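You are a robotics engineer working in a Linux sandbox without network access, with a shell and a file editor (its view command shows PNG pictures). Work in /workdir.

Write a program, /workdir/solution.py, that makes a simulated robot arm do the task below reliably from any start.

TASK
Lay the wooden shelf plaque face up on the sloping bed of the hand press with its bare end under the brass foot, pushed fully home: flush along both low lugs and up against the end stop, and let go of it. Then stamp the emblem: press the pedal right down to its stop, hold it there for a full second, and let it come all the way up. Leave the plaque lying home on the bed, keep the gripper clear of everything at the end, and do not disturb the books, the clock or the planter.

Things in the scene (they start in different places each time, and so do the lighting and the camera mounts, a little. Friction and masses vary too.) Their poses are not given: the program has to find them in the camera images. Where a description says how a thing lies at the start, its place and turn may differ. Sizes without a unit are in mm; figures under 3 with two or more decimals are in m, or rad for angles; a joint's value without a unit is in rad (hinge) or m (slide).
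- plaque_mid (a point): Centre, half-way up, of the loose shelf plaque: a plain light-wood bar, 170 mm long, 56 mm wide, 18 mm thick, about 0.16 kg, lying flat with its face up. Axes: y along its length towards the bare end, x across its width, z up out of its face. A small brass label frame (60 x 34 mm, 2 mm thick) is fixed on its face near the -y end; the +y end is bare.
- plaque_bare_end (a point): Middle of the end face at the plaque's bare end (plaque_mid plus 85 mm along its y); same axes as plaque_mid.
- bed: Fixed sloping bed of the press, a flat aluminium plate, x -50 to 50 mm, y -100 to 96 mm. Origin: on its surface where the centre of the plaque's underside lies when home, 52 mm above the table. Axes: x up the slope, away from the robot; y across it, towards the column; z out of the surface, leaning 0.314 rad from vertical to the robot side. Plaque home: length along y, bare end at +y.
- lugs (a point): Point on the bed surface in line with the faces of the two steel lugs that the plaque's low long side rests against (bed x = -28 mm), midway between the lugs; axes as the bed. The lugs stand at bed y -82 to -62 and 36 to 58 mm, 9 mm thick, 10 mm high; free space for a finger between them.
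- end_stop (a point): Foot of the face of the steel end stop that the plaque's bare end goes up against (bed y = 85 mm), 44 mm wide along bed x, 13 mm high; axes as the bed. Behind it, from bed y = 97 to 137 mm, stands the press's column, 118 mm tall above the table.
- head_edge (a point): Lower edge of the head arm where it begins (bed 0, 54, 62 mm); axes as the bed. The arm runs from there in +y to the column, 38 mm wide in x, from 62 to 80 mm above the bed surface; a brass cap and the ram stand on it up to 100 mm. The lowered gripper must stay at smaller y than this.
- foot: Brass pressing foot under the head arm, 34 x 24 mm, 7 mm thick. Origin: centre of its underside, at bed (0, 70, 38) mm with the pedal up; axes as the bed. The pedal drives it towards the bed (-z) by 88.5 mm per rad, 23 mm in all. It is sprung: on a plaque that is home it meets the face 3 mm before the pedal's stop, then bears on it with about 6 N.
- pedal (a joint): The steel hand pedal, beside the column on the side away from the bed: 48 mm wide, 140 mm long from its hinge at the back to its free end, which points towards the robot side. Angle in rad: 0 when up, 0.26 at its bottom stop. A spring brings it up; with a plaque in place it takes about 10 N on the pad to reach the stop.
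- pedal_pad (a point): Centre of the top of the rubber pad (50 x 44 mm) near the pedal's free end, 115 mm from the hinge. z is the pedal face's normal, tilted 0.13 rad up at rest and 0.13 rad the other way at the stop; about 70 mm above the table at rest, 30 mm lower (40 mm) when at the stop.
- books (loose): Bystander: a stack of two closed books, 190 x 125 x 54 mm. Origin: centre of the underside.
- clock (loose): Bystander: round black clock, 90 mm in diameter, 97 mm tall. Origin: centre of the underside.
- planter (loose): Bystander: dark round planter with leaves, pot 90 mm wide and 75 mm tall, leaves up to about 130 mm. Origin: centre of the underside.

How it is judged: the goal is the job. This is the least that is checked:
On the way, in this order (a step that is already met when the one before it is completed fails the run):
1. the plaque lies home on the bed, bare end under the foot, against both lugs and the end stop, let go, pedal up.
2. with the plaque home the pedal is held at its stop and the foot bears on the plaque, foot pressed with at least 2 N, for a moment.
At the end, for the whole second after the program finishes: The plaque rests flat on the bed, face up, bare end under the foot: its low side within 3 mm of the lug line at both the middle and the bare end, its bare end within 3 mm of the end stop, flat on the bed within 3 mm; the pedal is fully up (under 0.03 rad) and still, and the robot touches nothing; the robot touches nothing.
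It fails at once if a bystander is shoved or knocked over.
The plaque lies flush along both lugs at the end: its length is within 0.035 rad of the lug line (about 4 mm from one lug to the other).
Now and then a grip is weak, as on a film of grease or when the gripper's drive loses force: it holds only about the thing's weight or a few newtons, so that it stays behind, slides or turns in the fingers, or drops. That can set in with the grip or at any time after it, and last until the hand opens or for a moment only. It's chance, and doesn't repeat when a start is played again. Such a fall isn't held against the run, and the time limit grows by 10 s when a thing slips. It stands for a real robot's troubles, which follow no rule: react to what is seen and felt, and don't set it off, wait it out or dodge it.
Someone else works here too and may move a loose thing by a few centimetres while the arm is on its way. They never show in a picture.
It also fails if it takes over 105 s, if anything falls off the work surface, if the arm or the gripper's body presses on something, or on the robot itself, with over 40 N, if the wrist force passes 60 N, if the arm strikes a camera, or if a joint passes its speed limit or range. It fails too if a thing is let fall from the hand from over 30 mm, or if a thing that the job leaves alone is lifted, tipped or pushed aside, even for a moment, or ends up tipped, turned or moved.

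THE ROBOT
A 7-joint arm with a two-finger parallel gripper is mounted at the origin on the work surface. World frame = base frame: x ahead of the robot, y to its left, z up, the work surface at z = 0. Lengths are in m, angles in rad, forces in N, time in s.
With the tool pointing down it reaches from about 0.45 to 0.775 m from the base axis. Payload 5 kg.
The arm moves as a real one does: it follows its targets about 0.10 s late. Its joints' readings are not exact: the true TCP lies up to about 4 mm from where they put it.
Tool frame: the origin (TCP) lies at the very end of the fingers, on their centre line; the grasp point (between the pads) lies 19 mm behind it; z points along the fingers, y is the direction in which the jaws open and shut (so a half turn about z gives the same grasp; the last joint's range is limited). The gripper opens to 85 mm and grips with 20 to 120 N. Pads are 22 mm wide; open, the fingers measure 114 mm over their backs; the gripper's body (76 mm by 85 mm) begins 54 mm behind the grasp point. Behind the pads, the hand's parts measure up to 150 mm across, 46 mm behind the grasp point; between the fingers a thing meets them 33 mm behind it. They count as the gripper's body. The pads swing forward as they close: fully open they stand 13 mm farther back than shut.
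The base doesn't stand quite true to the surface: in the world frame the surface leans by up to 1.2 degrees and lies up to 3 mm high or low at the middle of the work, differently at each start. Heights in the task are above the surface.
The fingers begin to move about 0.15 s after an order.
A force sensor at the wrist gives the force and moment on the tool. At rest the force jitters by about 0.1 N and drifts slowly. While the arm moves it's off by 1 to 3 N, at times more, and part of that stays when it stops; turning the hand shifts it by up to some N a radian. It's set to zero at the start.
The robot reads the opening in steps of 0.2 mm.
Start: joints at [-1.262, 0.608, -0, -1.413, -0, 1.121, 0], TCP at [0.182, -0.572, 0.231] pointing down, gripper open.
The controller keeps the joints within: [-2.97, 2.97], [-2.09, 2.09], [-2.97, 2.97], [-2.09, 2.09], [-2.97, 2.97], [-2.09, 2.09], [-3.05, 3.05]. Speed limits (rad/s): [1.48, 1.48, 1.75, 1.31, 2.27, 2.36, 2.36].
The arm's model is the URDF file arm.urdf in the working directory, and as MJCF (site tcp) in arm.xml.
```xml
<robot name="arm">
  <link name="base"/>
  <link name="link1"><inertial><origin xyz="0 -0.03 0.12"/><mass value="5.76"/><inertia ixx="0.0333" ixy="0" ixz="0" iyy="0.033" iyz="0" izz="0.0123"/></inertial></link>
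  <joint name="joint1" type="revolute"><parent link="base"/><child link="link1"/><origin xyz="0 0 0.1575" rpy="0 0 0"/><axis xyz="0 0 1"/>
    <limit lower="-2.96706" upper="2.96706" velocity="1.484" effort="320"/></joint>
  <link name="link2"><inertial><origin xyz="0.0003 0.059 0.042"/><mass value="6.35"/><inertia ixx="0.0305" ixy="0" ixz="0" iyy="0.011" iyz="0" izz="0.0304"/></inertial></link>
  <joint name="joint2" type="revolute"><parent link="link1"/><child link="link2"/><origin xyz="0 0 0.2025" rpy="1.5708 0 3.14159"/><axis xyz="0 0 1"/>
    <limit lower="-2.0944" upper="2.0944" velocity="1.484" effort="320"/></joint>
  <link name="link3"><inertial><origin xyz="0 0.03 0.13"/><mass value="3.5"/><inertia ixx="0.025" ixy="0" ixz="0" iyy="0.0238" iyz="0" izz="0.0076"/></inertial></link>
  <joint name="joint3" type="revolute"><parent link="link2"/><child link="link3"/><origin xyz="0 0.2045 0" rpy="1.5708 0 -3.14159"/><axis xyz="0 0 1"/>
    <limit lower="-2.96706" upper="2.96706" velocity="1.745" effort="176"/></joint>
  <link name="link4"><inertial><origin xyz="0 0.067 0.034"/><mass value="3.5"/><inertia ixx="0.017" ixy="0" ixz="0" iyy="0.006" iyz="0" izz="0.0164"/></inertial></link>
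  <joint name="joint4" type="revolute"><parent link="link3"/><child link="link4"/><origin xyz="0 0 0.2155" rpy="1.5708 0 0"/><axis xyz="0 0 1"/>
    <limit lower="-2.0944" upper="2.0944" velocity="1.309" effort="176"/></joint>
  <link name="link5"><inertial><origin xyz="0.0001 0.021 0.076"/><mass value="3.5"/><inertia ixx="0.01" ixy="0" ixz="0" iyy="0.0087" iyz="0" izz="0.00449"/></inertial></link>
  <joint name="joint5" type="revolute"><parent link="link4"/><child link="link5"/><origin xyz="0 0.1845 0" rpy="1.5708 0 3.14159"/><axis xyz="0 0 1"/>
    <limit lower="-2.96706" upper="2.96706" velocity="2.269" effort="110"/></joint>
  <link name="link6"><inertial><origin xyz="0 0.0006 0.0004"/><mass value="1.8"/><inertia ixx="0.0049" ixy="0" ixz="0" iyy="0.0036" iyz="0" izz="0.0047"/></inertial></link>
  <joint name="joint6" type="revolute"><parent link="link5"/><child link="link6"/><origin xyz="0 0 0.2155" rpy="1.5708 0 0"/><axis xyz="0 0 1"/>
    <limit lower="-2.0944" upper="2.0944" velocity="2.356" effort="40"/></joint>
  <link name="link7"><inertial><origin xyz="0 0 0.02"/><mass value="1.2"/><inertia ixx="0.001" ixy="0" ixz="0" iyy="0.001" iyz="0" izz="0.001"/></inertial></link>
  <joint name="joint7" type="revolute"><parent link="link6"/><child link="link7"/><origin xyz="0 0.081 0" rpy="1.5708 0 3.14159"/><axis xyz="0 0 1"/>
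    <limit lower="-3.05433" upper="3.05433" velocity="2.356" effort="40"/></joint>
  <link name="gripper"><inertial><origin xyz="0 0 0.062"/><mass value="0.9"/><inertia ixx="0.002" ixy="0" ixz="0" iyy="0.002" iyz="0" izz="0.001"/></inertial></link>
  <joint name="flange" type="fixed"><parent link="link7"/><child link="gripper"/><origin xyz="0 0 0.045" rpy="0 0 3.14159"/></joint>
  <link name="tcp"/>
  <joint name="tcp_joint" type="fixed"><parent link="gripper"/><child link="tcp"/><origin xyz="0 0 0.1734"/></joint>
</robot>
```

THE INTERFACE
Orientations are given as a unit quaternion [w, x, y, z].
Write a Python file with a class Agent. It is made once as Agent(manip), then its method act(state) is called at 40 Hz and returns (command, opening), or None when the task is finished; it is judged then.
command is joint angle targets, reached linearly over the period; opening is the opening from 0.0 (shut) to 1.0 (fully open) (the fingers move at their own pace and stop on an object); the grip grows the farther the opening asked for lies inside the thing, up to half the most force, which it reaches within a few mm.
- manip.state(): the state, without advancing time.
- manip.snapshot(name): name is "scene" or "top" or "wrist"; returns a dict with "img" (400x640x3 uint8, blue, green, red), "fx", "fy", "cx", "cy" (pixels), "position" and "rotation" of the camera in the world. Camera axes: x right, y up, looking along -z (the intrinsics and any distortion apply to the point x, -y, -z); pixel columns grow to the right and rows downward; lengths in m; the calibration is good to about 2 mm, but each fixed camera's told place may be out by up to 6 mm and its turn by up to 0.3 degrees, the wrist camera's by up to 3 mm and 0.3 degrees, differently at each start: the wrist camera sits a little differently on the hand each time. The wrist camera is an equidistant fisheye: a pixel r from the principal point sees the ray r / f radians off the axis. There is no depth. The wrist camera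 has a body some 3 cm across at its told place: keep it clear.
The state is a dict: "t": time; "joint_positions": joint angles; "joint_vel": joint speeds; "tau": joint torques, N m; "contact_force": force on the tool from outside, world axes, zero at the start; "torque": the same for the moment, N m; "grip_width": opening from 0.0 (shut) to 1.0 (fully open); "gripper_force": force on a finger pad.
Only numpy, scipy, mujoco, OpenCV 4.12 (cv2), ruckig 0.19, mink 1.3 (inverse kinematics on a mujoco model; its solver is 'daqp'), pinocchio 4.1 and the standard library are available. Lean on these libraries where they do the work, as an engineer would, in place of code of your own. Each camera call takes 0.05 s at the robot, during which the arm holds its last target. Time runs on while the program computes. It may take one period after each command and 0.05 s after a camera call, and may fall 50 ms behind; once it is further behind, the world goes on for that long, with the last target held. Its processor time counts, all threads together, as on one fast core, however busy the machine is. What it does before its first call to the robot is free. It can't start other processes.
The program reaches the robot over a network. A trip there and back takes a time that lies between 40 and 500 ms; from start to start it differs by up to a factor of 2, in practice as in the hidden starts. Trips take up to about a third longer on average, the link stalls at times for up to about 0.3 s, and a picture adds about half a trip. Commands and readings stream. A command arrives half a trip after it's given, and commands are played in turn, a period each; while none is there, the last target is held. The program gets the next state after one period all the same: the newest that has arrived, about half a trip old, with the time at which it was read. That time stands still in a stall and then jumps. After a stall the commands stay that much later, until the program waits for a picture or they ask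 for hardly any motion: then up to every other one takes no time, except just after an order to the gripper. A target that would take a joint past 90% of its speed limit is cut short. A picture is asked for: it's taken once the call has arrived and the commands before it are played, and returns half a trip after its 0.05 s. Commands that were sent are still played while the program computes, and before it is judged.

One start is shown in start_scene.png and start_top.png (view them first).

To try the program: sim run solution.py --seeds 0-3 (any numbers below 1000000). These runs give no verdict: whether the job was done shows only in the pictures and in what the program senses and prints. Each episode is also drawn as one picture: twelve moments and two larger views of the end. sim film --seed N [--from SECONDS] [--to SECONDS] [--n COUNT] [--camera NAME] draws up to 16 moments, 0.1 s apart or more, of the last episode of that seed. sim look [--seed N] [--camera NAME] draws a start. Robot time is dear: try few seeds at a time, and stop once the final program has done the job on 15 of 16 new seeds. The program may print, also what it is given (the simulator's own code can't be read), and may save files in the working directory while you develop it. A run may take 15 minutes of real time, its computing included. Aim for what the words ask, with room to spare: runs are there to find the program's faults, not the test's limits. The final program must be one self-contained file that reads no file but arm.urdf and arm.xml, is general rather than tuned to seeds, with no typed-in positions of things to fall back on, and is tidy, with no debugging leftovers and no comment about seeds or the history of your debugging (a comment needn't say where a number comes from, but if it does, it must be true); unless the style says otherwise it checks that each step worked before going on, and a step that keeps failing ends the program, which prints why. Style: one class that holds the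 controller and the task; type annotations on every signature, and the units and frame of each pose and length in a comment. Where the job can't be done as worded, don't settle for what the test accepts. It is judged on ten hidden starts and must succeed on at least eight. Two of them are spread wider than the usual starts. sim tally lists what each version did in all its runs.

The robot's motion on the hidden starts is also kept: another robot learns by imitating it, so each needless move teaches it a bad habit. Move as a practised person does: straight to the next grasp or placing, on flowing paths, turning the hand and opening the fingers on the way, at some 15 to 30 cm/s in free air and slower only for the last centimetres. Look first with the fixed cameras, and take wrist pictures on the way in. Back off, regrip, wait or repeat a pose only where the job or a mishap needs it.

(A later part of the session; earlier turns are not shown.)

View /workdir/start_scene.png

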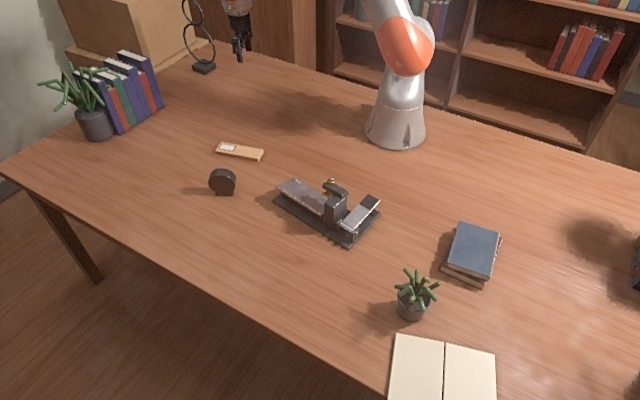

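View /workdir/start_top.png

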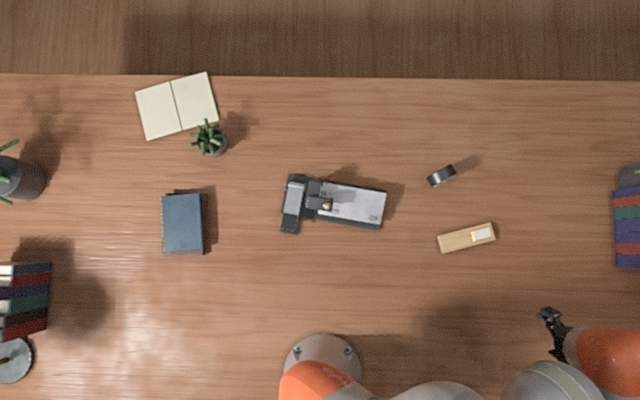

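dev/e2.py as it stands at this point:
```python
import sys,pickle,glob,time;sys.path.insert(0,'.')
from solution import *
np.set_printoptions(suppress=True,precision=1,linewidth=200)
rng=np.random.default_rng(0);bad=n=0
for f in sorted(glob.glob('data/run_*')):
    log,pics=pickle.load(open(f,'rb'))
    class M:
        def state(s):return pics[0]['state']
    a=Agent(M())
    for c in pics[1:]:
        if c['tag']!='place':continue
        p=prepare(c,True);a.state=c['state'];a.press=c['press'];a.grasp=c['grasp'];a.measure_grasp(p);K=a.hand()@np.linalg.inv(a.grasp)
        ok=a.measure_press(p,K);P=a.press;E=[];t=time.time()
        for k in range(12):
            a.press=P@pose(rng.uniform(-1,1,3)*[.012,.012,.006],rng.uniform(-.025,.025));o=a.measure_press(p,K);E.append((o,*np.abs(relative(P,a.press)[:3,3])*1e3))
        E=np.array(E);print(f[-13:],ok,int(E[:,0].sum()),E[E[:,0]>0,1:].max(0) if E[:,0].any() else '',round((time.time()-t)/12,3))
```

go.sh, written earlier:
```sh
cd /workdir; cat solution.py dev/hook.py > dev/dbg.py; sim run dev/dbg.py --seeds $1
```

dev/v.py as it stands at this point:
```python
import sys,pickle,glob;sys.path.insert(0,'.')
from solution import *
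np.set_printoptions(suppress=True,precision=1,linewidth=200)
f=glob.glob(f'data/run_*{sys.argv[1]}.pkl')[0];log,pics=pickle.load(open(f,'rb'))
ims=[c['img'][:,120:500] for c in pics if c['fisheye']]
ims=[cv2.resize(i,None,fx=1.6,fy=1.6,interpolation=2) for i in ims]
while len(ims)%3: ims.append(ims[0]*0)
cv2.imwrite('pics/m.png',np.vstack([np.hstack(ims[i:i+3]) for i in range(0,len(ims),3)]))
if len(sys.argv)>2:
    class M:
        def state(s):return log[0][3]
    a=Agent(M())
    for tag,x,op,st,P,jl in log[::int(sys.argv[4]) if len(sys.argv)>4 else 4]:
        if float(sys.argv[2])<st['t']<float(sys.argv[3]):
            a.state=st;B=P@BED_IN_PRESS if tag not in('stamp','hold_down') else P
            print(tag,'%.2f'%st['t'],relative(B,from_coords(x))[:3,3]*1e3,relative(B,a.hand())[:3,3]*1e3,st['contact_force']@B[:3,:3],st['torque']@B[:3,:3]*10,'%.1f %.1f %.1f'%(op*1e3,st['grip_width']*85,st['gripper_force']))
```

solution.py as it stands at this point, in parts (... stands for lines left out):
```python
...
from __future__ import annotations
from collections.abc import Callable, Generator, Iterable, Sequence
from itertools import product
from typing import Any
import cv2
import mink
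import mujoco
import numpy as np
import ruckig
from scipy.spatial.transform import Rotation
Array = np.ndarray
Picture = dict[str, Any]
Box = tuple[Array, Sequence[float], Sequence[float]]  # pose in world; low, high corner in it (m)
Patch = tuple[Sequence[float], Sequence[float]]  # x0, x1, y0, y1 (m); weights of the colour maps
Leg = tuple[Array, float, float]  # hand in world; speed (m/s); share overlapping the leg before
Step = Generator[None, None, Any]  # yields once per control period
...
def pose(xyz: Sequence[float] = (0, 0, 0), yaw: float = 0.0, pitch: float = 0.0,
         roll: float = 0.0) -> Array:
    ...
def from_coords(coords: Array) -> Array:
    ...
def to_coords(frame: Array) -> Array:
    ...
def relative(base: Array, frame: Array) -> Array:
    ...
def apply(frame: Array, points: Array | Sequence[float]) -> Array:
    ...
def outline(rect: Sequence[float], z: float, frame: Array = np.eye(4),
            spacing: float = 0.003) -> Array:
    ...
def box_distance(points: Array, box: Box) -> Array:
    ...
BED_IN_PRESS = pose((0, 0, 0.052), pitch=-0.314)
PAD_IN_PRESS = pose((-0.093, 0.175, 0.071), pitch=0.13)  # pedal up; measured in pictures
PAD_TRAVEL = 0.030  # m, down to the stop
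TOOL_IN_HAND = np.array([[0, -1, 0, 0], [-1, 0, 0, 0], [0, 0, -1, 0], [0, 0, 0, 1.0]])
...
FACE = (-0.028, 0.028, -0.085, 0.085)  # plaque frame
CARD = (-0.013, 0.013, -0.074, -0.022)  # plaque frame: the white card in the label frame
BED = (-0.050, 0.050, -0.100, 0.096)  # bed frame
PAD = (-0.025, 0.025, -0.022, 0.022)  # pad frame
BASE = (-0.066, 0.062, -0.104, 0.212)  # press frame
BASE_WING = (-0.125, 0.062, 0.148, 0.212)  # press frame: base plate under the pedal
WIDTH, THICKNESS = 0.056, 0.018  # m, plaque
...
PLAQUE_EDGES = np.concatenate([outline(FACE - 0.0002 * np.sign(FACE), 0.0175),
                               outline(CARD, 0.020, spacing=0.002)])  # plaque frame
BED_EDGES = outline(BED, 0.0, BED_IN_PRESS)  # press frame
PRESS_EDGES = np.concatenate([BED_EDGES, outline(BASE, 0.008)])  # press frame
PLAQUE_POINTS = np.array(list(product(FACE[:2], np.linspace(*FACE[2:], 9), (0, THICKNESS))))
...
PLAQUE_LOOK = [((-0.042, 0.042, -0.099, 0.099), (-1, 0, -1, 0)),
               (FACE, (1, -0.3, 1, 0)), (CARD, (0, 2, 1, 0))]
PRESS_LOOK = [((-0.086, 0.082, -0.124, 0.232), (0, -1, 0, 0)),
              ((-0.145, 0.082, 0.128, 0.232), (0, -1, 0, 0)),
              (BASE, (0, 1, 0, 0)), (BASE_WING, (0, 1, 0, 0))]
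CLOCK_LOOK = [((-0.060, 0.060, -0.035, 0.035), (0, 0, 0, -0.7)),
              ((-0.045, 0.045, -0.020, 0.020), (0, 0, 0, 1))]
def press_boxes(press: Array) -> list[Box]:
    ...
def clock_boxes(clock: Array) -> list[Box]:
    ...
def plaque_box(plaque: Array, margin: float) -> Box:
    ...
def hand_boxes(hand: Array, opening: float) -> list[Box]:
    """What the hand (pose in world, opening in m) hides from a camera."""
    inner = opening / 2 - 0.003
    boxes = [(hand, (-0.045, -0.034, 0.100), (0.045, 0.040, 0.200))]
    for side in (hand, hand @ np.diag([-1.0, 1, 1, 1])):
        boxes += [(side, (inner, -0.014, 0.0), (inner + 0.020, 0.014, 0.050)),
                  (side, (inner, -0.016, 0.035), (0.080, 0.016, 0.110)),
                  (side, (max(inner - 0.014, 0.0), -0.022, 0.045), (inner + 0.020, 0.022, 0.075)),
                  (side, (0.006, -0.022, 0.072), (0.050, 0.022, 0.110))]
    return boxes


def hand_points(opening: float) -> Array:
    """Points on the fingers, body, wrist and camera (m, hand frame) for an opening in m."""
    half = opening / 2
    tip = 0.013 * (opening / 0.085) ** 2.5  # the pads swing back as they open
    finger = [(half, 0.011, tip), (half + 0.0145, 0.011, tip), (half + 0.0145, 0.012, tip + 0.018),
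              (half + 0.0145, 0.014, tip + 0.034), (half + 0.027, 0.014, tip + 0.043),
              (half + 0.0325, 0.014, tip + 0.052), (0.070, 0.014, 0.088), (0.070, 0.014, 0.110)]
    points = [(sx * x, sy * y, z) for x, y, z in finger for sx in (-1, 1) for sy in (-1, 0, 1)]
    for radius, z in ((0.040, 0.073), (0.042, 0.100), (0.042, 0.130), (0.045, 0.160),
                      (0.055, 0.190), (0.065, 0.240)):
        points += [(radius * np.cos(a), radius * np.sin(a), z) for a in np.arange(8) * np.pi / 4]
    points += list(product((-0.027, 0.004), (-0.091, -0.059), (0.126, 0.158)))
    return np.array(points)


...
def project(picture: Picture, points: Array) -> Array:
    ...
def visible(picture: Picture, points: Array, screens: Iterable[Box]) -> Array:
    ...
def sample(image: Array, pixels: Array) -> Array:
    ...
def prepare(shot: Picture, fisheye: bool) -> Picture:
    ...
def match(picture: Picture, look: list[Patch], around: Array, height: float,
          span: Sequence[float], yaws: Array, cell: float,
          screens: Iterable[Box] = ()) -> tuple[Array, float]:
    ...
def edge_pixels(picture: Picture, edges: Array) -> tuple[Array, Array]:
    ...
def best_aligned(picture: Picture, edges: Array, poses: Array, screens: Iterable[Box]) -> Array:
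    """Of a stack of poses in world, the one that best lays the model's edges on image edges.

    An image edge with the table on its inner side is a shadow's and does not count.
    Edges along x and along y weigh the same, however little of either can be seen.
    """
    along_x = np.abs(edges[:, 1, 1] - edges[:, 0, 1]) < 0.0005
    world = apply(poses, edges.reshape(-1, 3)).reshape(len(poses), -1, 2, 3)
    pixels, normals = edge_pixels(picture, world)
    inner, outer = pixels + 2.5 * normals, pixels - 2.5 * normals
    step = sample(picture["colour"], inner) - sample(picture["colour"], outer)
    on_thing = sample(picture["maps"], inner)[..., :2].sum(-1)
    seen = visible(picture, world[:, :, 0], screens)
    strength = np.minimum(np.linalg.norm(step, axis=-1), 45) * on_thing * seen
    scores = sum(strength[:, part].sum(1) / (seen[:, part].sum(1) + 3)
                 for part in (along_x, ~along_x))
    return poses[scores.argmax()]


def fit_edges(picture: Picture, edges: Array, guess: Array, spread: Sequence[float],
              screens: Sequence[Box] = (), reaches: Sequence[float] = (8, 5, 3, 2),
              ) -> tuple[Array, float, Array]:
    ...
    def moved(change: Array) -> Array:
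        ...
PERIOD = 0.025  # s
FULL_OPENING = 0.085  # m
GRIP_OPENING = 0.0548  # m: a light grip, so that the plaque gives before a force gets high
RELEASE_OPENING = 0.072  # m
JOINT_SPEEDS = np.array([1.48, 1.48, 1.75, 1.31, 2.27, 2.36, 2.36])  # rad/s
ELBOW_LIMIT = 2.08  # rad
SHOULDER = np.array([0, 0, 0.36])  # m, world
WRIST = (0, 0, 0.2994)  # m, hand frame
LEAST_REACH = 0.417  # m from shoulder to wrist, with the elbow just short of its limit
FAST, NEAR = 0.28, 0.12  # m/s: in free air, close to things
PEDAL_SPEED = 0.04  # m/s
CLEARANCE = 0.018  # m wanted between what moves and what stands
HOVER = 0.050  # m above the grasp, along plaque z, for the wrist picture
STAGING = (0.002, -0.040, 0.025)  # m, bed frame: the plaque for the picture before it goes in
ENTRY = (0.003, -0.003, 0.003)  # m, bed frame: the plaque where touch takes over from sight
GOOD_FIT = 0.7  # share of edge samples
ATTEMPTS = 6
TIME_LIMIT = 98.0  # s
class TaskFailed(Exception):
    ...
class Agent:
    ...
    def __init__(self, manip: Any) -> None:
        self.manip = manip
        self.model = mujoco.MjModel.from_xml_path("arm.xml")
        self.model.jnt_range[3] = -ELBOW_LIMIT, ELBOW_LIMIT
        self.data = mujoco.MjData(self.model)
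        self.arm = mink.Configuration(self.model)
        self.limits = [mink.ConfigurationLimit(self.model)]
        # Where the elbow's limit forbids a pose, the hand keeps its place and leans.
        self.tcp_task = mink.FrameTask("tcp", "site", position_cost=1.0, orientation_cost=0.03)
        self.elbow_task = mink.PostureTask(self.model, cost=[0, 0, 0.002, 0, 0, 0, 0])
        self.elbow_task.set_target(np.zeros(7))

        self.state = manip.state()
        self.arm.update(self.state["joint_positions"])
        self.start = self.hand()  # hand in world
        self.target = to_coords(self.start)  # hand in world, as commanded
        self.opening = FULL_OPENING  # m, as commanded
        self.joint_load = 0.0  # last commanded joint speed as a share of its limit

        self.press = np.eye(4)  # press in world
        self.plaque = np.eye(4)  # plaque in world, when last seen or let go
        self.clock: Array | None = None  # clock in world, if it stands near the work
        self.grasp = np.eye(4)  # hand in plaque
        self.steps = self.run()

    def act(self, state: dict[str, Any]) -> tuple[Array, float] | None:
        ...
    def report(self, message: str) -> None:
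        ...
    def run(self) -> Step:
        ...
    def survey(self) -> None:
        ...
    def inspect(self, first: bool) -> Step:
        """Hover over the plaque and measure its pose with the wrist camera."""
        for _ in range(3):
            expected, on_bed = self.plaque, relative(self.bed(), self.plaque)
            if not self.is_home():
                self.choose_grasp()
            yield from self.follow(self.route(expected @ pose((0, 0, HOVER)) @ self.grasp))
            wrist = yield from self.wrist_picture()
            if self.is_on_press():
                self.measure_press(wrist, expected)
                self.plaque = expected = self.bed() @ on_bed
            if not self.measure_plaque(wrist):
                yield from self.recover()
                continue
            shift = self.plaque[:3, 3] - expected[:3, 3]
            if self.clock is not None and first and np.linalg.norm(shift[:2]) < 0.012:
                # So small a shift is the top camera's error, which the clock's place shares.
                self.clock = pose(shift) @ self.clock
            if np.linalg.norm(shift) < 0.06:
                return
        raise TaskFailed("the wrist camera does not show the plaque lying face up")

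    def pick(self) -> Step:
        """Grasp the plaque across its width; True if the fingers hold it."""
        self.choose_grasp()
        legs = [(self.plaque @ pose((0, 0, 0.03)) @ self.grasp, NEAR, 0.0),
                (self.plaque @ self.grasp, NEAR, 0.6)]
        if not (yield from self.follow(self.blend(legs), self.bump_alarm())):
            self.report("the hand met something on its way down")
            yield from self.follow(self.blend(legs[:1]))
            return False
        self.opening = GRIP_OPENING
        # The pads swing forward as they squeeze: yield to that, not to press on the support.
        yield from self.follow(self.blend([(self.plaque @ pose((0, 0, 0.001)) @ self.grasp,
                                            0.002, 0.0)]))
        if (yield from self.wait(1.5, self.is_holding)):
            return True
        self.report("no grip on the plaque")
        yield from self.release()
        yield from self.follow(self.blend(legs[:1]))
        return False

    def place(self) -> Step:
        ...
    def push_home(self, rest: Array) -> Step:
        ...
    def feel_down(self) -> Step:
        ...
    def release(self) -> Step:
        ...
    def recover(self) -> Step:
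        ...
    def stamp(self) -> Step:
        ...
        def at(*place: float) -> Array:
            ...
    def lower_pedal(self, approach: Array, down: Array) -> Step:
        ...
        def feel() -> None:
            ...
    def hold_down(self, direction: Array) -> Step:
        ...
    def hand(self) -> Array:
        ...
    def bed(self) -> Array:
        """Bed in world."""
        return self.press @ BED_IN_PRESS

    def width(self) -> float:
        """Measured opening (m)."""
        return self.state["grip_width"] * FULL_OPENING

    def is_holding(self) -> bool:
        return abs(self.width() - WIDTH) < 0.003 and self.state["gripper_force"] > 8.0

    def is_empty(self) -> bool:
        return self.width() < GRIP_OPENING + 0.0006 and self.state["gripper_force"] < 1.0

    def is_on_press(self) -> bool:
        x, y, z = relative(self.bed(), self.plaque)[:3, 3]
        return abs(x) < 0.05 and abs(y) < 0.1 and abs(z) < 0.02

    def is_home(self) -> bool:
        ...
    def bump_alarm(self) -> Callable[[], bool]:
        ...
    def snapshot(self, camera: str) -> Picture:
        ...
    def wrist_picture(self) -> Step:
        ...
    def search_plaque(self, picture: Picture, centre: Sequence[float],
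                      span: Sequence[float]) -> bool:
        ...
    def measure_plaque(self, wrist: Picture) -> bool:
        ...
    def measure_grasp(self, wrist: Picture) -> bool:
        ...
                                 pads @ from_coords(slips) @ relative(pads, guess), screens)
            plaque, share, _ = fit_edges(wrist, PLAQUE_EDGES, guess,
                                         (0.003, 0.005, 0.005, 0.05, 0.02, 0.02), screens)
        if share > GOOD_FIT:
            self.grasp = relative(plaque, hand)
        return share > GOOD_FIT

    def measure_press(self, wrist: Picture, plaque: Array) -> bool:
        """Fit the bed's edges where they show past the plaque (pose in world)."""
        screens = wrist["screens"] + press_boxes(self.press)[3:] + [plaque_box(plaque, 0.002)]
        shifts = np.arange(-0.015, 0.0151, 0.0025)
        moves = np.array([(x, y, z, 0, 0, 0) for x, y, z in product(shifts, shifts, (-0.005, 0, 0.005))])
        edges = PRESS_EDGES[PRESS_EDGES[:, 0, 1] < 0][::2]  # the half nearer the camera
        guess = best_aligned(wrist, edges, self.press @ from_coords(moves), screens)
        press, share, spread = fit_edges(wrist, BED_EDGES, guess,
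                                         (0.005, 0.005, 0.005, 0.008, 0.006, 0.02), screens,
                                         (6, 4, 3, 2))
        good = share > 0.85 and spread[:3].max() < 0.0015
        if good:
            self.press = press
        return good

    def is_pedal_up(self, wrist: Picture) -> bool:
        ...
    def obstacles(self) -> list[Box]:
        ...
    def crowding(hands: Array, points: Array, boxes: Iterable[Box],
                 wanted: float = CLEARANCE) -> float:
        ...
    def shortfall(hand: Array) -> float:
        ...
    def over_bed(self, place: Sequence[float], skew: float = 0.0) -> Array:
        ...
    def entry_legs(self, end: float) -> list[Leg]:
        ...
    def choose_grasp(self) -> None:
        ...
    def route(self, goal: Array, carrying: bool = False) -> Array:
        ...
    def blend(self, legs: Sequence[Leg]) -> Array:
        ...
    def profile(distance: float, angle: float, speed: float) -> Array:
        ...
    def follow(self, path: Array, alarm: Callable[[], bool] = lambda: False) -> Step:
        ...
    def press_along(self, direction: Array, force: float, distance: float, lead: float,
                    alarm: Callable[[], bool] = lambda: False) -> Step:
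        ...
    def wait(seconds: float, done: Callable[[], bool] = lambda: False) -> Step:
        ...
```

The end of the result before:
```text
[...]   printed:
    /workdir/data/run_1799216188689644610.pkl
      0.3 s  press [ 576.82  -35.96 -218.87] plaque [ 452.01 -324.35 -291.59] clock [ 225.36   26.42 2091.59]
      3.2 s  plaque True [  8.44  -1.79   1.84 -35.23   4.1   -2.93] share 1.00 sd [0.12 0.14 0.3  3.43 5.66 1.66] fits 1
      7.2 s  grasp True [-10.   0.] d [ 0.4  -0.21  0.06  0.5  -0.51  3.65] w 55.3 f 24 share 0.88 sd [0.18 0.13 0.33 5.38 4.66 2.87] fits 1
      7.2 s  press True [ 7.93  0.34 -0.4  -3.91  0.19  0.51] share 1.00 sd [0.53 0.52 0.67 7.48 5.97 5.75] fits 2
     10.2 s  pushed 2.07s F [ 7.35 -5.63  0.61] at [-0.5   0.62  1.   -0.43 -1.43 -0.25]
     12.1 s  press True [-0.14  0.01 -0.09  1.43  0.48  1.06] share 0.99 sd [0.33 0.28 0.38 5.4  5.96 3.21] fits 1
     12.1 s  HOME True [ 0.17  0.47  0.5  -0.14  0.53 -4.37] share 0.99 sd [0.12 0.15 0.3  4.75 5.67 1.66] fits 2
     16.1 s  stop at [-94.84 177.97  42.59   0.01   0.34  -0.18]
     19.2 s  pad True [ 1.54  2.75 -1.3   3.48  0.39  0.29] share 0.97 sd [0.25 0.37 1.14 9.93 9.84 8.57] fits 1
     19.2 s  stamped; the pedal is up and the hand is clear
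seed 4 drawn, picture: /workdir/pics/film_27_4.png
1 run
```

```bash
cd /workdir; cat > dev/e3.py <<'E'
import solution as S
src=open('dev/e2.py').read()
_f=S.fit_edges
def f(p,E,g,*a):
    global last
    r=_f(p,E,g,*a);last=(g,r);return r
S.fit_edges=f
exec(src.replace("E.append(","o or print('  ',to_coords(relative(P,last[0]))*1e3,to_coords(relative(P,last[1][0]))*1e3,last[1][1],last[1][2]*1e3);E.append(").replace('range(12)','range(25)'))
E
PYTHONPATH=. OMP_NUM_THREADS=1 python dev/e3.py
```

```text
Traceback (most recent call last):
  File "/workdir/dev/e3.py", line 1, in <module>
    import solution as S
  File "/workdir/solution.py", line 21, in <module>
    import cv2
ModuleNotFoundError: No module named 'cv2'
```

```bash
cd /workdir; sed -i '1i import sys;sys.path.insert(0,".")' dev/e3.py; OMP_NUM_THREADS=1 python dev/e3.py
```

```text
   [  0.9  -0.5 -10.5 -24.2   0.    0. ] [  0.2   1.2 -10.3  -4.5  -0.   -0.1] 0.8666666666666667 [0.6 0.9 5.  8.  6.  7.8]
   [-1.4  1.1 -3.   7.4  0.   0. ] [-0.   0.4 -3.1 -0.5  0.1  0.2] 0.8333333333333334 [0.6 0.9 5.  8.  6.  7.9]
   [ 1.2  0.2 -4.7 -9.5  0.   0. ] [ 0.2  0.5 -4.6 -3.3 -0.   0.1] 0.8333333333333334 [0.6 0.9 5.  8.  6.  8. ]
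   [  1.7  -0.5  -7.  -17.5   0.    0. ] [ 0.2  0.8 -6.8 -4.3 -0.1 -0.1] 0.8333333333333334 [0.6 0.9 5.  8.  6.  8.1]
   [  1.1  -0.4  -8.2 -22.4   0.    0. ] [ 0.2  0.9 -8.  -4.5 -0.  -0. ] 0.8666666666666667 [0.6 0.9 5.  8.  6.  7.7]
   [ 0.2  0.3 -9.9  4.   0.   0. ] [-0.   1.3 -9.8 -1.3  0.  -0. ] 0.8666666666666667 [0.6 0.9 5.  8.  6.  7.7]
   [-2.3  1.7 -8.6 22.1  0.   0. ] [-0.1  1.2 -8.7  0.3  0.1  0.1] 0.8666666666666667 [0.6 0.9 5.  8.  6.  7.7]
095113613.pkl True 18 [0.3 0.2 0.1] 0.341
100536221.pkl True 25 [0.2 0.1 0.2] 0.342
   [  2.6  -1.3 -10.1 -21.5   0.    0. ] [ 0.3 -0.6 -8.  -0.3 -0.1 -0. ] 0.8444444444444444 [0.3 0.4 0.6 7.  6.  2.8]
100536221.pkl True 24 [0.1 0.1 0.1] 0.321
086541288.pkl True 25 [0.2 0.1 0.2] 0.269
386549366.pkl True 25 [0.1 0.3 0.3] 0.327
387455730.pkl True 25 [0.1 0.2 0.3] 0.31
689644610.pkl True 25 [0.1 0.1 0.1] 0.279
```

```bash
cd /workdir; python - <<'E'
exec(open('dev/ed.py').read())
rep('''    Edges along x and along y weigh the same, however little of either can be seen.
    """
    along_x = np.abs(edges[:, 1, 1] - edges[:, 0, 1]) < 0.0005
''','''    The two long sides and the ends weigh the same, however little of each can be seen.
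    """
    side = np.round((edges[:, 1, 1] - edges[:, 0, 1]) / 0.001)
''')
rep('''    scores = sum(strength[:, part].sum(1) / (seen[:, part].sum(1) + 3)
                 for part in (along_x, ~along_x))''','''    scores = sum(strength[:, side == k].sum(1) / (seen[:, side == k].sum(1) + 3)
                 for k in (-1, 0, 1))''')
rep('plaque_box(plaque, 0.002)','plaque_box(plaque, 0.001)')
rep('''        shifts = np.arange(-0.015, 0.0151, 0.0025)
        moves = np.array([(x, y, z, 0, 0, 0) for x, y, z in product(shifts, shifts, (-0.005, 0, 0.005))])
''','''        shifts, lifts = np.arange(-0.015, 0.0151, 0.0025), (-0.005, 0, 0.005)
        if not rough:
            shifts, lifts = shifts[5:8], (0,)
        moves = np.array([(*move, 0, 0, 0) for move in product(shifts, shifts, lifts)])
''')
rep('''def measure_press(self, wrist: Picture, plaque: Array) -> bool:
        """Fit the bed's edges where they show past the plaque (pose in world)."""''','''def measure_press(self, wrist: Picture, plaque: Array, rough: bool = True) -> bool:
        """Fit the bed's edges where they show past the plaque (pose in world).

        `rough` says that the press's pose may be out by a centimetre or so.
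        """''')
rep("self.measure_press(wrist, expected)","self.measure_press(wrist, expected, rough=not self.bed_seen)")
rep(', rough=not self.bed_seen','')
rep(''', rough: bool = True) -> bool:
        """Fit the bed's edges where they show past the plaque (pose in world).

        `rough` says that the press's pose may be out by a centimetre or so.
        """''',''') -> bool:
        """Fit the bed's edges where they show past the plaque (pose in world)."""''')
rep('if not rough:','if self.bed_seen:')
rep('''            self.press = press
        return good''','''            self.press, self.bed_seen = press, True
        elif share > 0.8 and spread[:2].max() < 0.0015 and not self.bed_seen:
            # With one long side hidden the height is open, but the place serves to aim again.
            self.press = self.press @ pose((*relative(self.press, press)[:2, 3], 0))
        return good''')
rep('''        self.plaque = np.eye(4)''','''        self.bed_seen = False  # whether the wrist camera has measured it
        self.plaque = np.eye(4)''')
between("            if self.clock is not None and first","            if np.linalg.norm(shift) < 0.06",'''            if first:
                self.share_error(shift)
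                first = False
''')
rep('''    def pick(self)''','''    def share_error(self, shift: Array) -> None:
        """Pass on the top camera's error, seen as the plaque's shift (m, world), to the rest.

        A large sideways shift is no error: someone has moved the plaque.
        """
        error = shift if np.linalg.norm(shift[:2]) < 0.011 else shift * (0, 0, 1)
        self.press = pose(error / 2) @ self.press  # farther off, so it shares less
        if self.clock is not None:
            self.clock = pose(error) @ self.clock

    def pick(self)''')
save()
E
OMP_NUM_THREADS=1 python dev/e2.py; bash dev/go.sh 130,102,148,153
```

```text
095113613.pkl True 4 [0.2 0.2 0.2] 0.008
100536221.pkl True 2 [0.1 8.3 0.1] 0.008
100536221.pkl True 7 [14.9  0.3  1.4] 0.008
086541288.pkl True 4 [0.1 8.1 0.3] 0.008
386549366.pkl True 2 [0.1 0.2 0.3] 0.009
387455730.pkl True 4 [0.2 8.1 1.6] 0.009
689644610.pkl True 6 [0.1 0.  0.1] 0.009
seed 130: ran (19.58 s, 0.54 s of it while the program computed)
  peaks (forces smoothed over 0.04 s; joint_speed as a share of its limit): {'wrist_N': 35.51, 'joint_speed': 0.73}; upsets: ['plaque was moved 34 mm at 1.6 s']
  printed:
    /workdir/data/run_1799216281544717566.pkl
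      0.3 s  press [481.3   15.56 -55.43] plaque [ 446.17 -391.82 -341.59] clock [ 195.75   71.95 2541.59]
      2.8 s  plaque True [ 20.94  20.96  -1.87 -10.21   1.8    1.85] share 0.99 sd [0.15 0.42 0.34 2.72 5.14 1.64] fits 1
      7.0 s  grasp True [-34. 450.] d [-0.62  3.26 -1.15 13.54 -1.12 56.51] w 55.3 f 22 share 0.79 sd [0.29 0.37 0.25 3.   7.21 3.54] fits 2
      7.0 s  press True [ -0.71  -5.81   0.77 -10.95  -2.08  -1.27] share 1.00 sd [0.57 0.63 0.81 7.63 5.49 6.03] fits 3
      9.1 s  pushed 0.78s F [ 20.12 -17.4    3.41] at [ 2.3  -2.83  2.4  -1.92 -2.31 -4.05]
     10.9 s  press True [-1.08 -0.16  0.64  4.69 -0.48  6.76] share 0.98 sd [0.24 0.28 0.21 2.86 4.78 1.95] fits 1
     10.9 s  HOME True [-0.02  1.28  0.24  1.3  -1.13  5.3 ] share 0.88 sd [0.09 0.27 0.22 2.1  4.88 1.29] fits 2
     15.1 s  stop at [-94.81 178.03  42.24   0.05   0.17  -0.04]
     18.1 s  pad True [  1.66   2.29   1.62 -11.47   0.65  -0.49] share 1.00 sd [0.25 0.38 1.13 9.93 9.85 8.97] fits 1
     18.1 s  stamped; the pedal is up and the hand is clear
seed 102: ran (20.18 s, 0.59 s of it while the program computed)
  peaks (forces smoothed over 0.04 s; joint_speed as a share of its limit): {'wrist_N': 35.74, 'joint_speed': 0.66}; upsets: ['plaque was moved 26 mm at 2.3 s']
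  printed:
    /workdir/data/run_1799216281417093831.pkl
      0.3 s  press [ 483.32   49.63 -111.69] plaque [ 533.17 -292.82  -41.59] clock [ 161.62  -58.59 2241.59]
      3.5 s  plaque True [-29.4   -4.49  -7.8   -2.13  -0.38   1.28] share 1.00 sd [0.15 0.14 0.57 5.81 5.8  2.54] fits 1
      7.7 s  grasp True [ -22. -200.] d [-0.38  0.93  1.56 -0.18 -1.51 -1.6 ] w 55.3 f 22 share 0.91 sd [0.19 0.12 0.39 5.6  4.76 3.13] fits 1
      7.7 s  press True [-1.75 -8.09 -2.72 -1.44  0.02  1.34] share 1.00 sd [0.52 0.47 0.76 7.7  5.99 5.66] fits 2
     10.2 s  pushed 1.44s F [ 11.26 -10.96   6.68] at [ 0.08 -0.56  2.97 -1.6  49.15 -1.59]
     12.1 s  press True [-0.2  -0.21  0.69 -4.7   0.81  0.3 ] share 1.00 sd [0.36 0.36 0.61 7.29 5.9  4.07] fits 1
     12.1 s  HOME True [ 0.36 -0.16  0.58 -6.4  -1.9  -0.77] share 0.99 sd [0.15 0.13 0.36 5.36 5.78 2.51] fits 2
     15.7 s  stop at [-94.78 178.12  46.45   0.09   0.04   0.1 ]
     18.7 s  pad True [ -0.1    0.53   3.1  -11.95   3.24   0.14] share 0.98 sd [0.22 0.35 1.04 9.85 9.78 8.6 ] fits 1
     18.7 s  stamped; the pedal is up and the hand is clear
seed 148: ran (20.8 s, 0.58 s of it while the program computed)
  peaks (forces smoothed over 0.04 s; joint_speed as a share of its limit): {'wrist_N': 39.45, 'joint_speed': 0.61}
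  printed:
    /workdir/data/run_1799216281483098324.pkl
      0.3 s  press [500.93 -19.86  70.75] plaque [ 385.16 -284.65 -291.59] clock None
      3.2 s  plaque True [ -0.64  -1.46  -4.99 -16.26   0.29   1.8 ] share 0.97 sd [0.11 0.17 0.3  3.56 5.63 1.31] fits 1
      7.0 s  grasp True [-10. 150.] d [ 0.09  0.78 -0.64  2.85 -4.06 -7.18] w 55.1 f 22 share 0.92 sd [0.18 0.16 0.28 4.66 4.64 2.73] fits 1
      7.0 s  press True [ 3.3  -0.06  2.45 -8.93 -0.06  3.4 ] share 1.00 sd [0.48 0.51 0.64 7.39 5.87 4.91] fits 2
     10.5 s  pushed 2.46s F [ 6.16 -7.83  1.56] at [-0.88 -0.5   1.41 -1.01 -1.35 -2.13]
     12.3 s  press True [-0.65  0.79  1.01  1.57 -0.12 16.18] share 1.00 sd [0.31 0.23 0.29 4.   5.94 2.44] fits 1
     12.3 s  HOME True [ 0.3   0.75 -0.85  0.86 -1.15  3.02] share 0.97 sd [0.12 0.17 0.29 4.21 5.62 1.54] fits 2
     16.2 s  stop at [-94.83 177.99  39.85  -0.02   0.25  -0.05]
     19.4 s  pad True [ 1.05  1.07 -1.57 16.14  0.84  0.32] share 0.95 sd [0.28 0.38 1.21 9.9  9.84 8.93] fits 1
     19.4 s  stamped; the pedal is up and the hand is clear
seed 153: ran (23.32 s, 0.47 s of it while the program computed)
  peaks (forces smoothed over 0.04 s; joint_speed as a share of its limit): {'wrist_N': 33.07, 'joint_speed': 0.52}; upsets: ['plaque was moved 26 mm at 2.2 s']
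  printed:
    /workdir/data/run_1799216281542920146.pkl
      0.4 s  press [641.79  75.9  170.32] plaque [ 510.18 -282.99  108.41] clock [  94.32  -52.85 2091.59]
      3.6 s  plaque True [ -6.23 -36.83  -2.12  -6.27   1.33  -2.66] share 0.99 sd [0.1  0.11 0.24 3.19 5.53 1.12] fits 1
      9.2 s  grasp True [-34. 150.] d [ 0.66 -0.36  1.32 13.3  -0.58 -4.89] w 55.1 f 21 share 0.88 sd [0.26 0.26 0.33 4.58 4.77 3.85] fits 1
      9.2 s  press True [-0.55 -7.39 -0.64 -9.74  0.18  1.67] share 1.00 sd [0.6  0.55 0.74 7.67 5.87 5.98] fits 2
     12.2 s  pushed 1.98s F [ 6.15 -5.28  1.4 ] at [-0.19  0.04  0.84 -0.9  -1.69 -1.36]
     14.3 s  press True [-0.35  0.35  0.29 -0.57 -0.04  6.47] share 0.97 sd [0.34 0.26 0.31 3.69 5.87 2.49] fits 1
     14.3 s  HOME True [-0.33  1.03 -1.04 13.17  0.97  8.81] share 0.88 sd [0.14 0.25 0.34 4.94 5.67 2.04] fits 2
     18.5 s  stop at [-94.74 178.    38.96  -0.01   0.15  -0.05]
     21.8 s  pad True [ 1.23  3.24 -2.24  2.4   0.52 -0.51] share 1.00 sd [0.24 0.37 1.14 9.93 9.83 8.55] fits 1
     21.8 s  stamped; the pedal is up and the hand is clear
seed 102 drawn, picture: /workdir/pics/film_31_102.png
seed 130 drawn, picture: /workdir/pics/film_31_130.png
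seed 148 drawn, picture: /workdir/pics/film_31_148.png
seed 153 drawn, picture: /workdir/pics/film_31_153.png
4 run
```

```bash
cd /workdir; cat > dev/ov.py <<'E'
import sys,pickle,glob;sys.path.insert(0,'.')
from solution import *
np.set_printoptions(suppress=True,precision=1,linewidth=200)
out=[]
for key in sys.argv[1:]:
    log,pics=pickle.load(open(glob.glob(f'data/run_*{key}.pkl')[0],'rb'))
    class M:
        def state(s):return pics[0]['state']
    a=Agent(M())
    for c in pics[1:]:
        if c['tag'] in('stamp','hold_down') or not c['fisheye']:continue
        p=prepare(c,True);a.state=c['state'];a.press=c['press'];a.plaque=c['plaque'];a.grasp=c['grasp'];a.bed_seen=False
        if c['tag']=='place': ok=a.measure_grasp(p);K=a.hand()@np.linalg.inv(a.grasp)
        else: ok=a.measure_plaque(p);K=a.plaque
        im=cv2.resize(c['img'],None,fx=2,fy=2,interpolation=2);W=apply(K,PLAQUE_EDGES[:,0])
        for q,v in zip(project(p,W),visible(p,W,p['screens'])): cv2.circle(im,(int(q[0]*2+1),int(q[1]*2+1)),1,(0,255,0) if v else (0,0,255),-1)
        out.append(cv2.putText(im[60:760,280:900].copy(),f'{c["state"]["t"]:.1f} {ok}',(5,20),0,.7,(255,255,255),2))
while len(out)%3: out.append(out[0]*0)
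cv2.imwrite('pics/m.png',np.vstack([np.hstack(out[k:k+3]) for k in range(0,len(out),3)]))
E
python dev/ov.py 1544717566 1542920146
```

View /workdir/pics/m.png

View /workdir/pics/film_31_153.png

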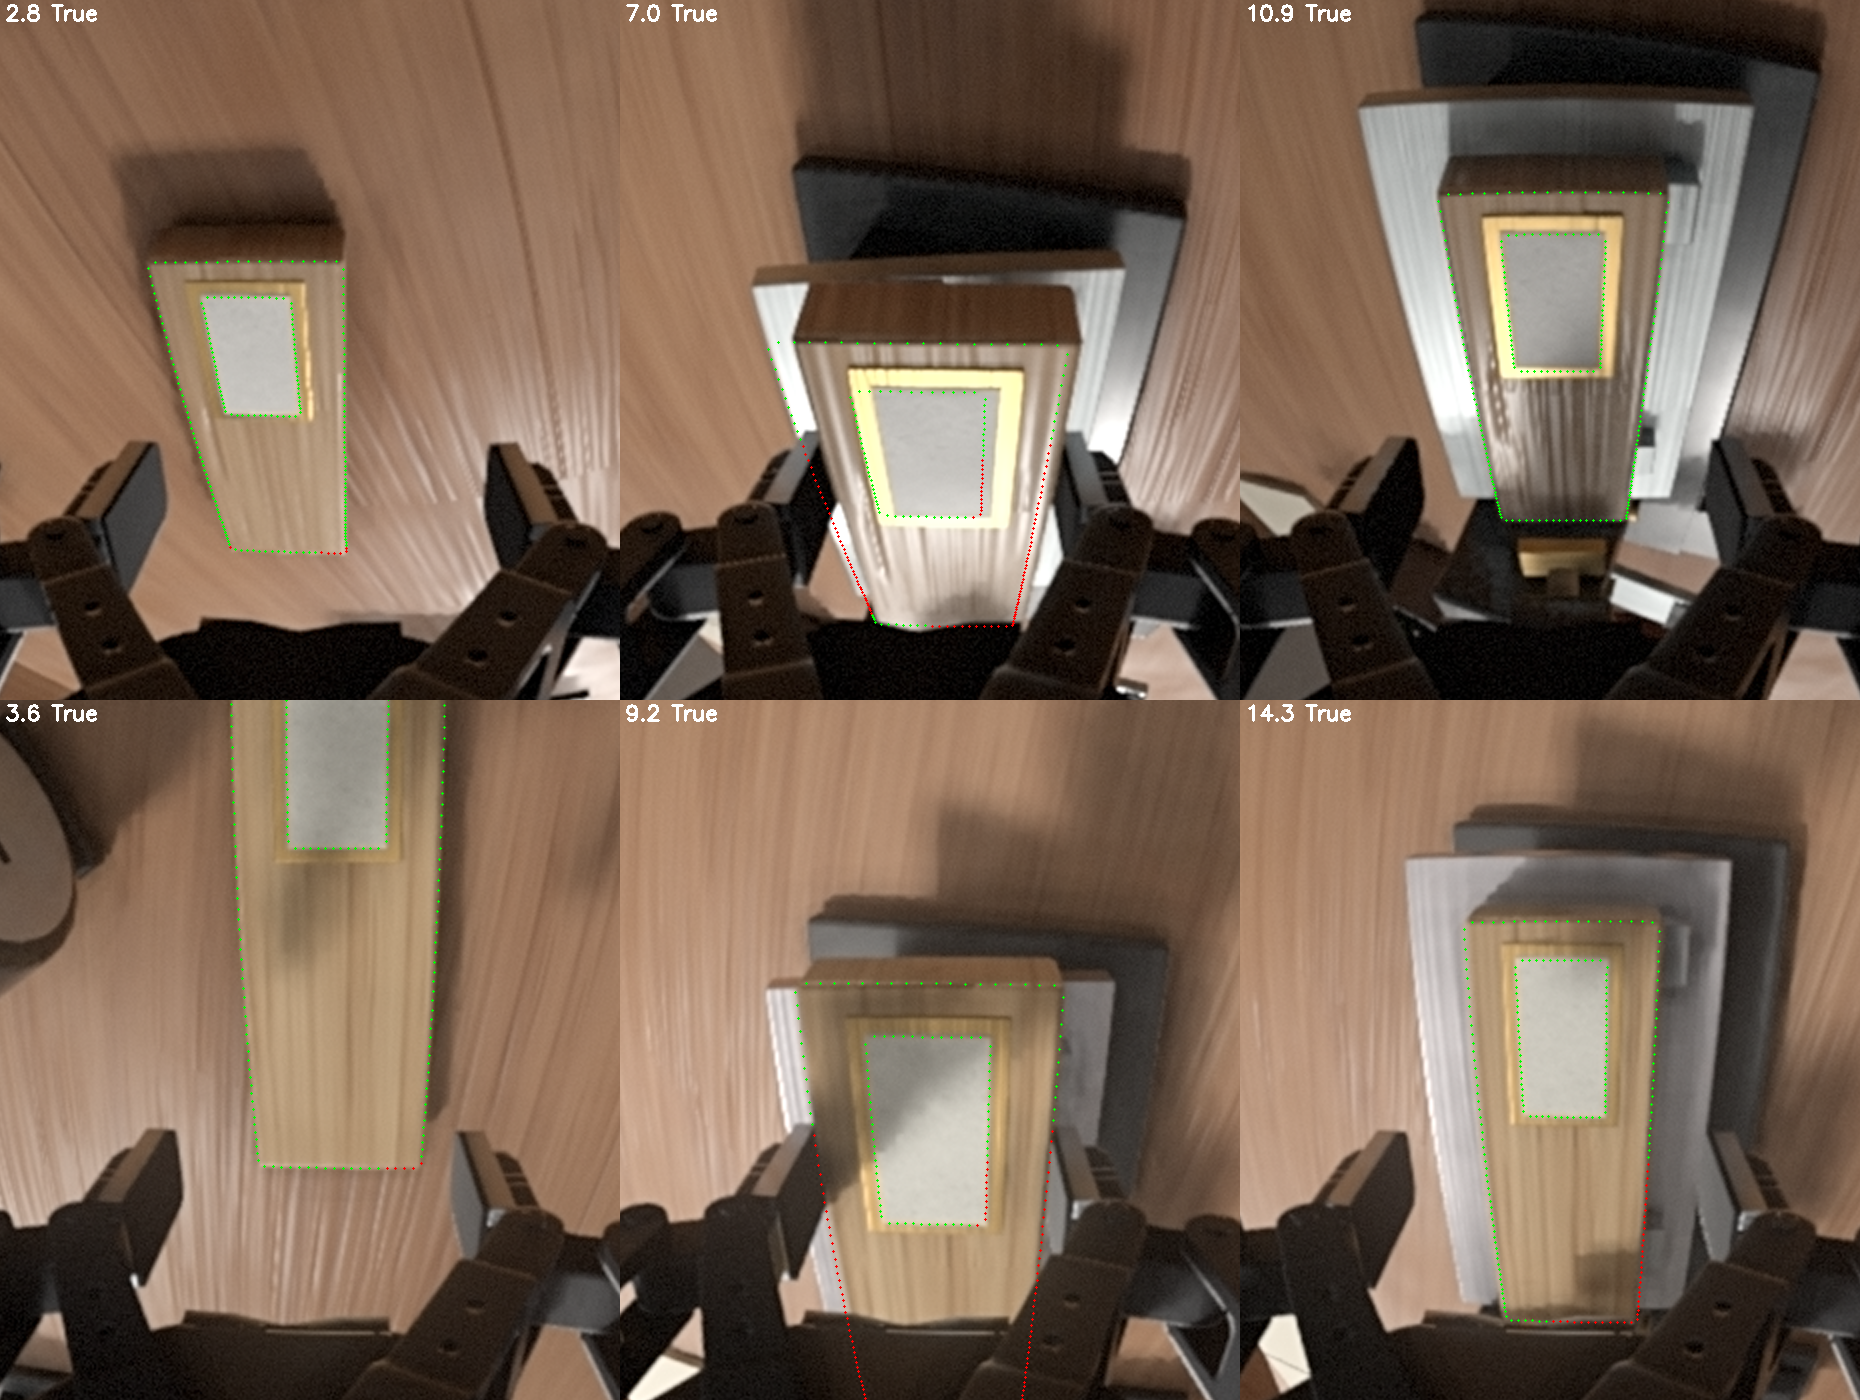

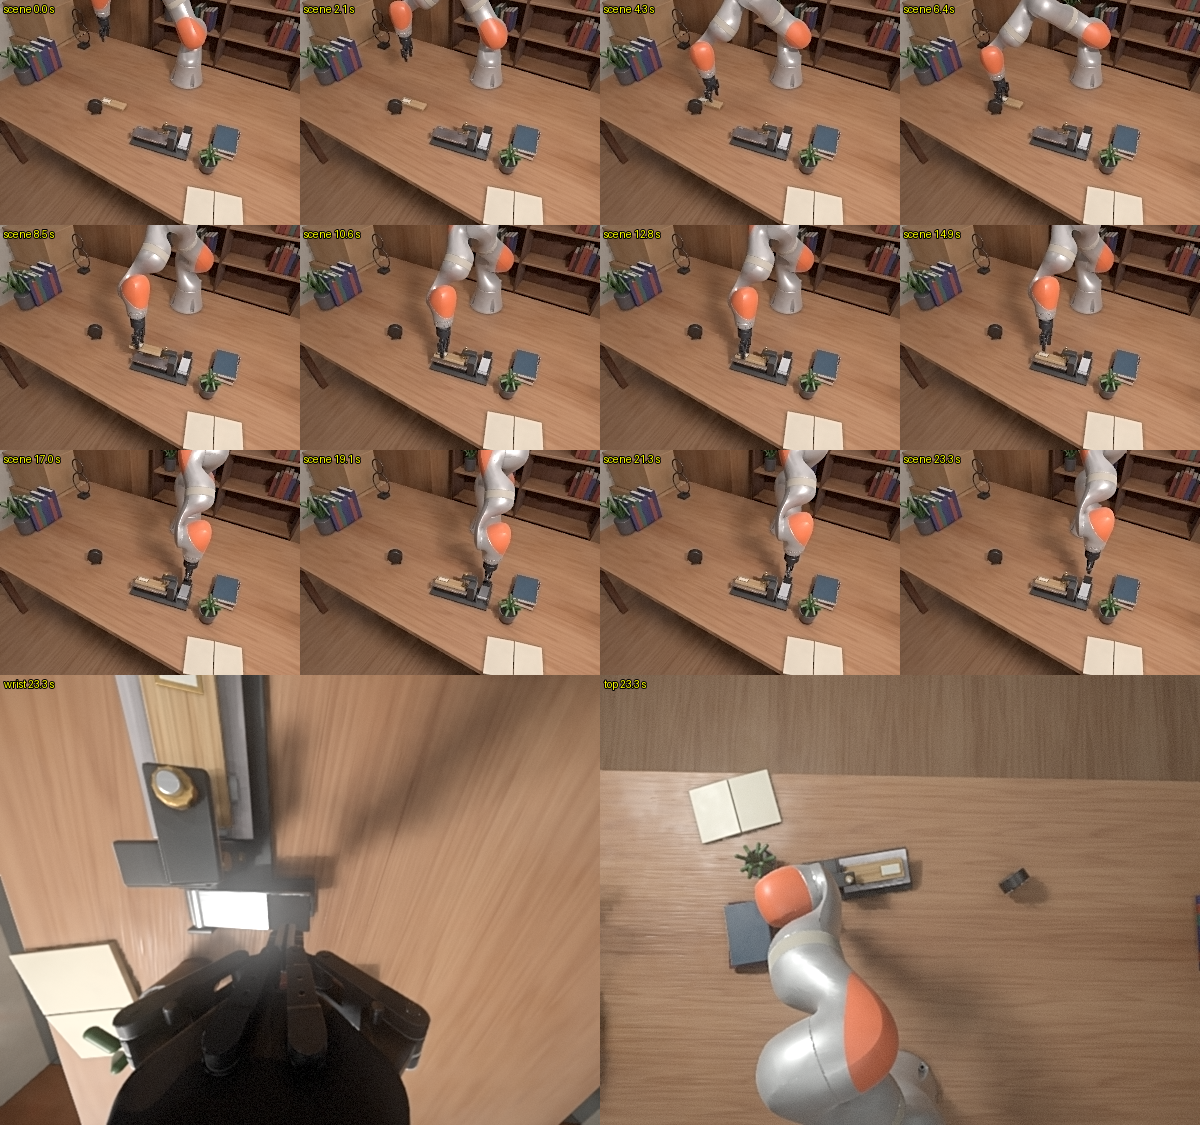

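```bash
cd /workdir; python - <<'E'
exec(open('dev/ed.py').read())
between('    inner = opening / 2 - 0.003','    return boxes','''    half = opening / 2
    boxes = [(hand, (-0.045, -0.034, 0.100), (0.045, 0.040, 0.200))]
    knuckle = np.arctan2(half - 0.005, 0.057 - 0.013 * (opening / 0.085) ** 2.5)  # rad, outwards
    for side in (hand, hand @ np.diag([-1.0, 1, 1, 1])):
        boxes += [(side, (half + 0.0005, -0.012, 0.002), (half + 0.018, 0.012, 0.050)),
                  (side, (half + 0.004, -0.016, 0.040), (0.080, 0.016, 0.110)),
                  (side @ pose((0.013, 0, 0.103), pitch=-knuckle),
                   (-0.008, -0.021, -0.066), (0.008, 0.021, 0.008))]
''')
save()
E
cat > dev/mk.py <<'E'
import sys,pickle,glob;sys.path.insert(0,'.')
from solution import *
out=[]
for key in sys.argv[1:]:
    log,pics=pickle.load(open(glob.glob(f'data/run_*{key}.pkl')[0],'rb'))
    class M:
        def state(s):return pics[0]['state']
    a=Agent(M())
    for c in (pics[1],pics[2],pics[-1]):
        a.state=c['state'];H=a.hand()
        u,v=np.meshgrid((np.arange(640)-c['cx'])/c['fx'],(np.arange(400)-c['cy'])/c['fy']);r=np.hypot(u,v)+1e-9
        d=np.stack([u/r*np.sin(r),v/r*np.sin(r),np.cos(r)],-1)@c['axes'].T
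        m=visible(c,c['position']+.5*d,hand_boxes(H,a.width()));im=c['img'].copy()
        im[cv2.morphologyEx(m.astype('u1'),cv2.MORPH_GRADIENT,np.ones((2,2)))>0]=(0,255,0);out.append(im[180:])
cv2.imwrite('pics/m.png',np.vstack([np.hstack(out[k:k+3]) for k in range(0,len(out),3)]))
E
python dev/mk.py 1544717566 1542920146 689644610 086541288
```

View /workdir/pics/m.png

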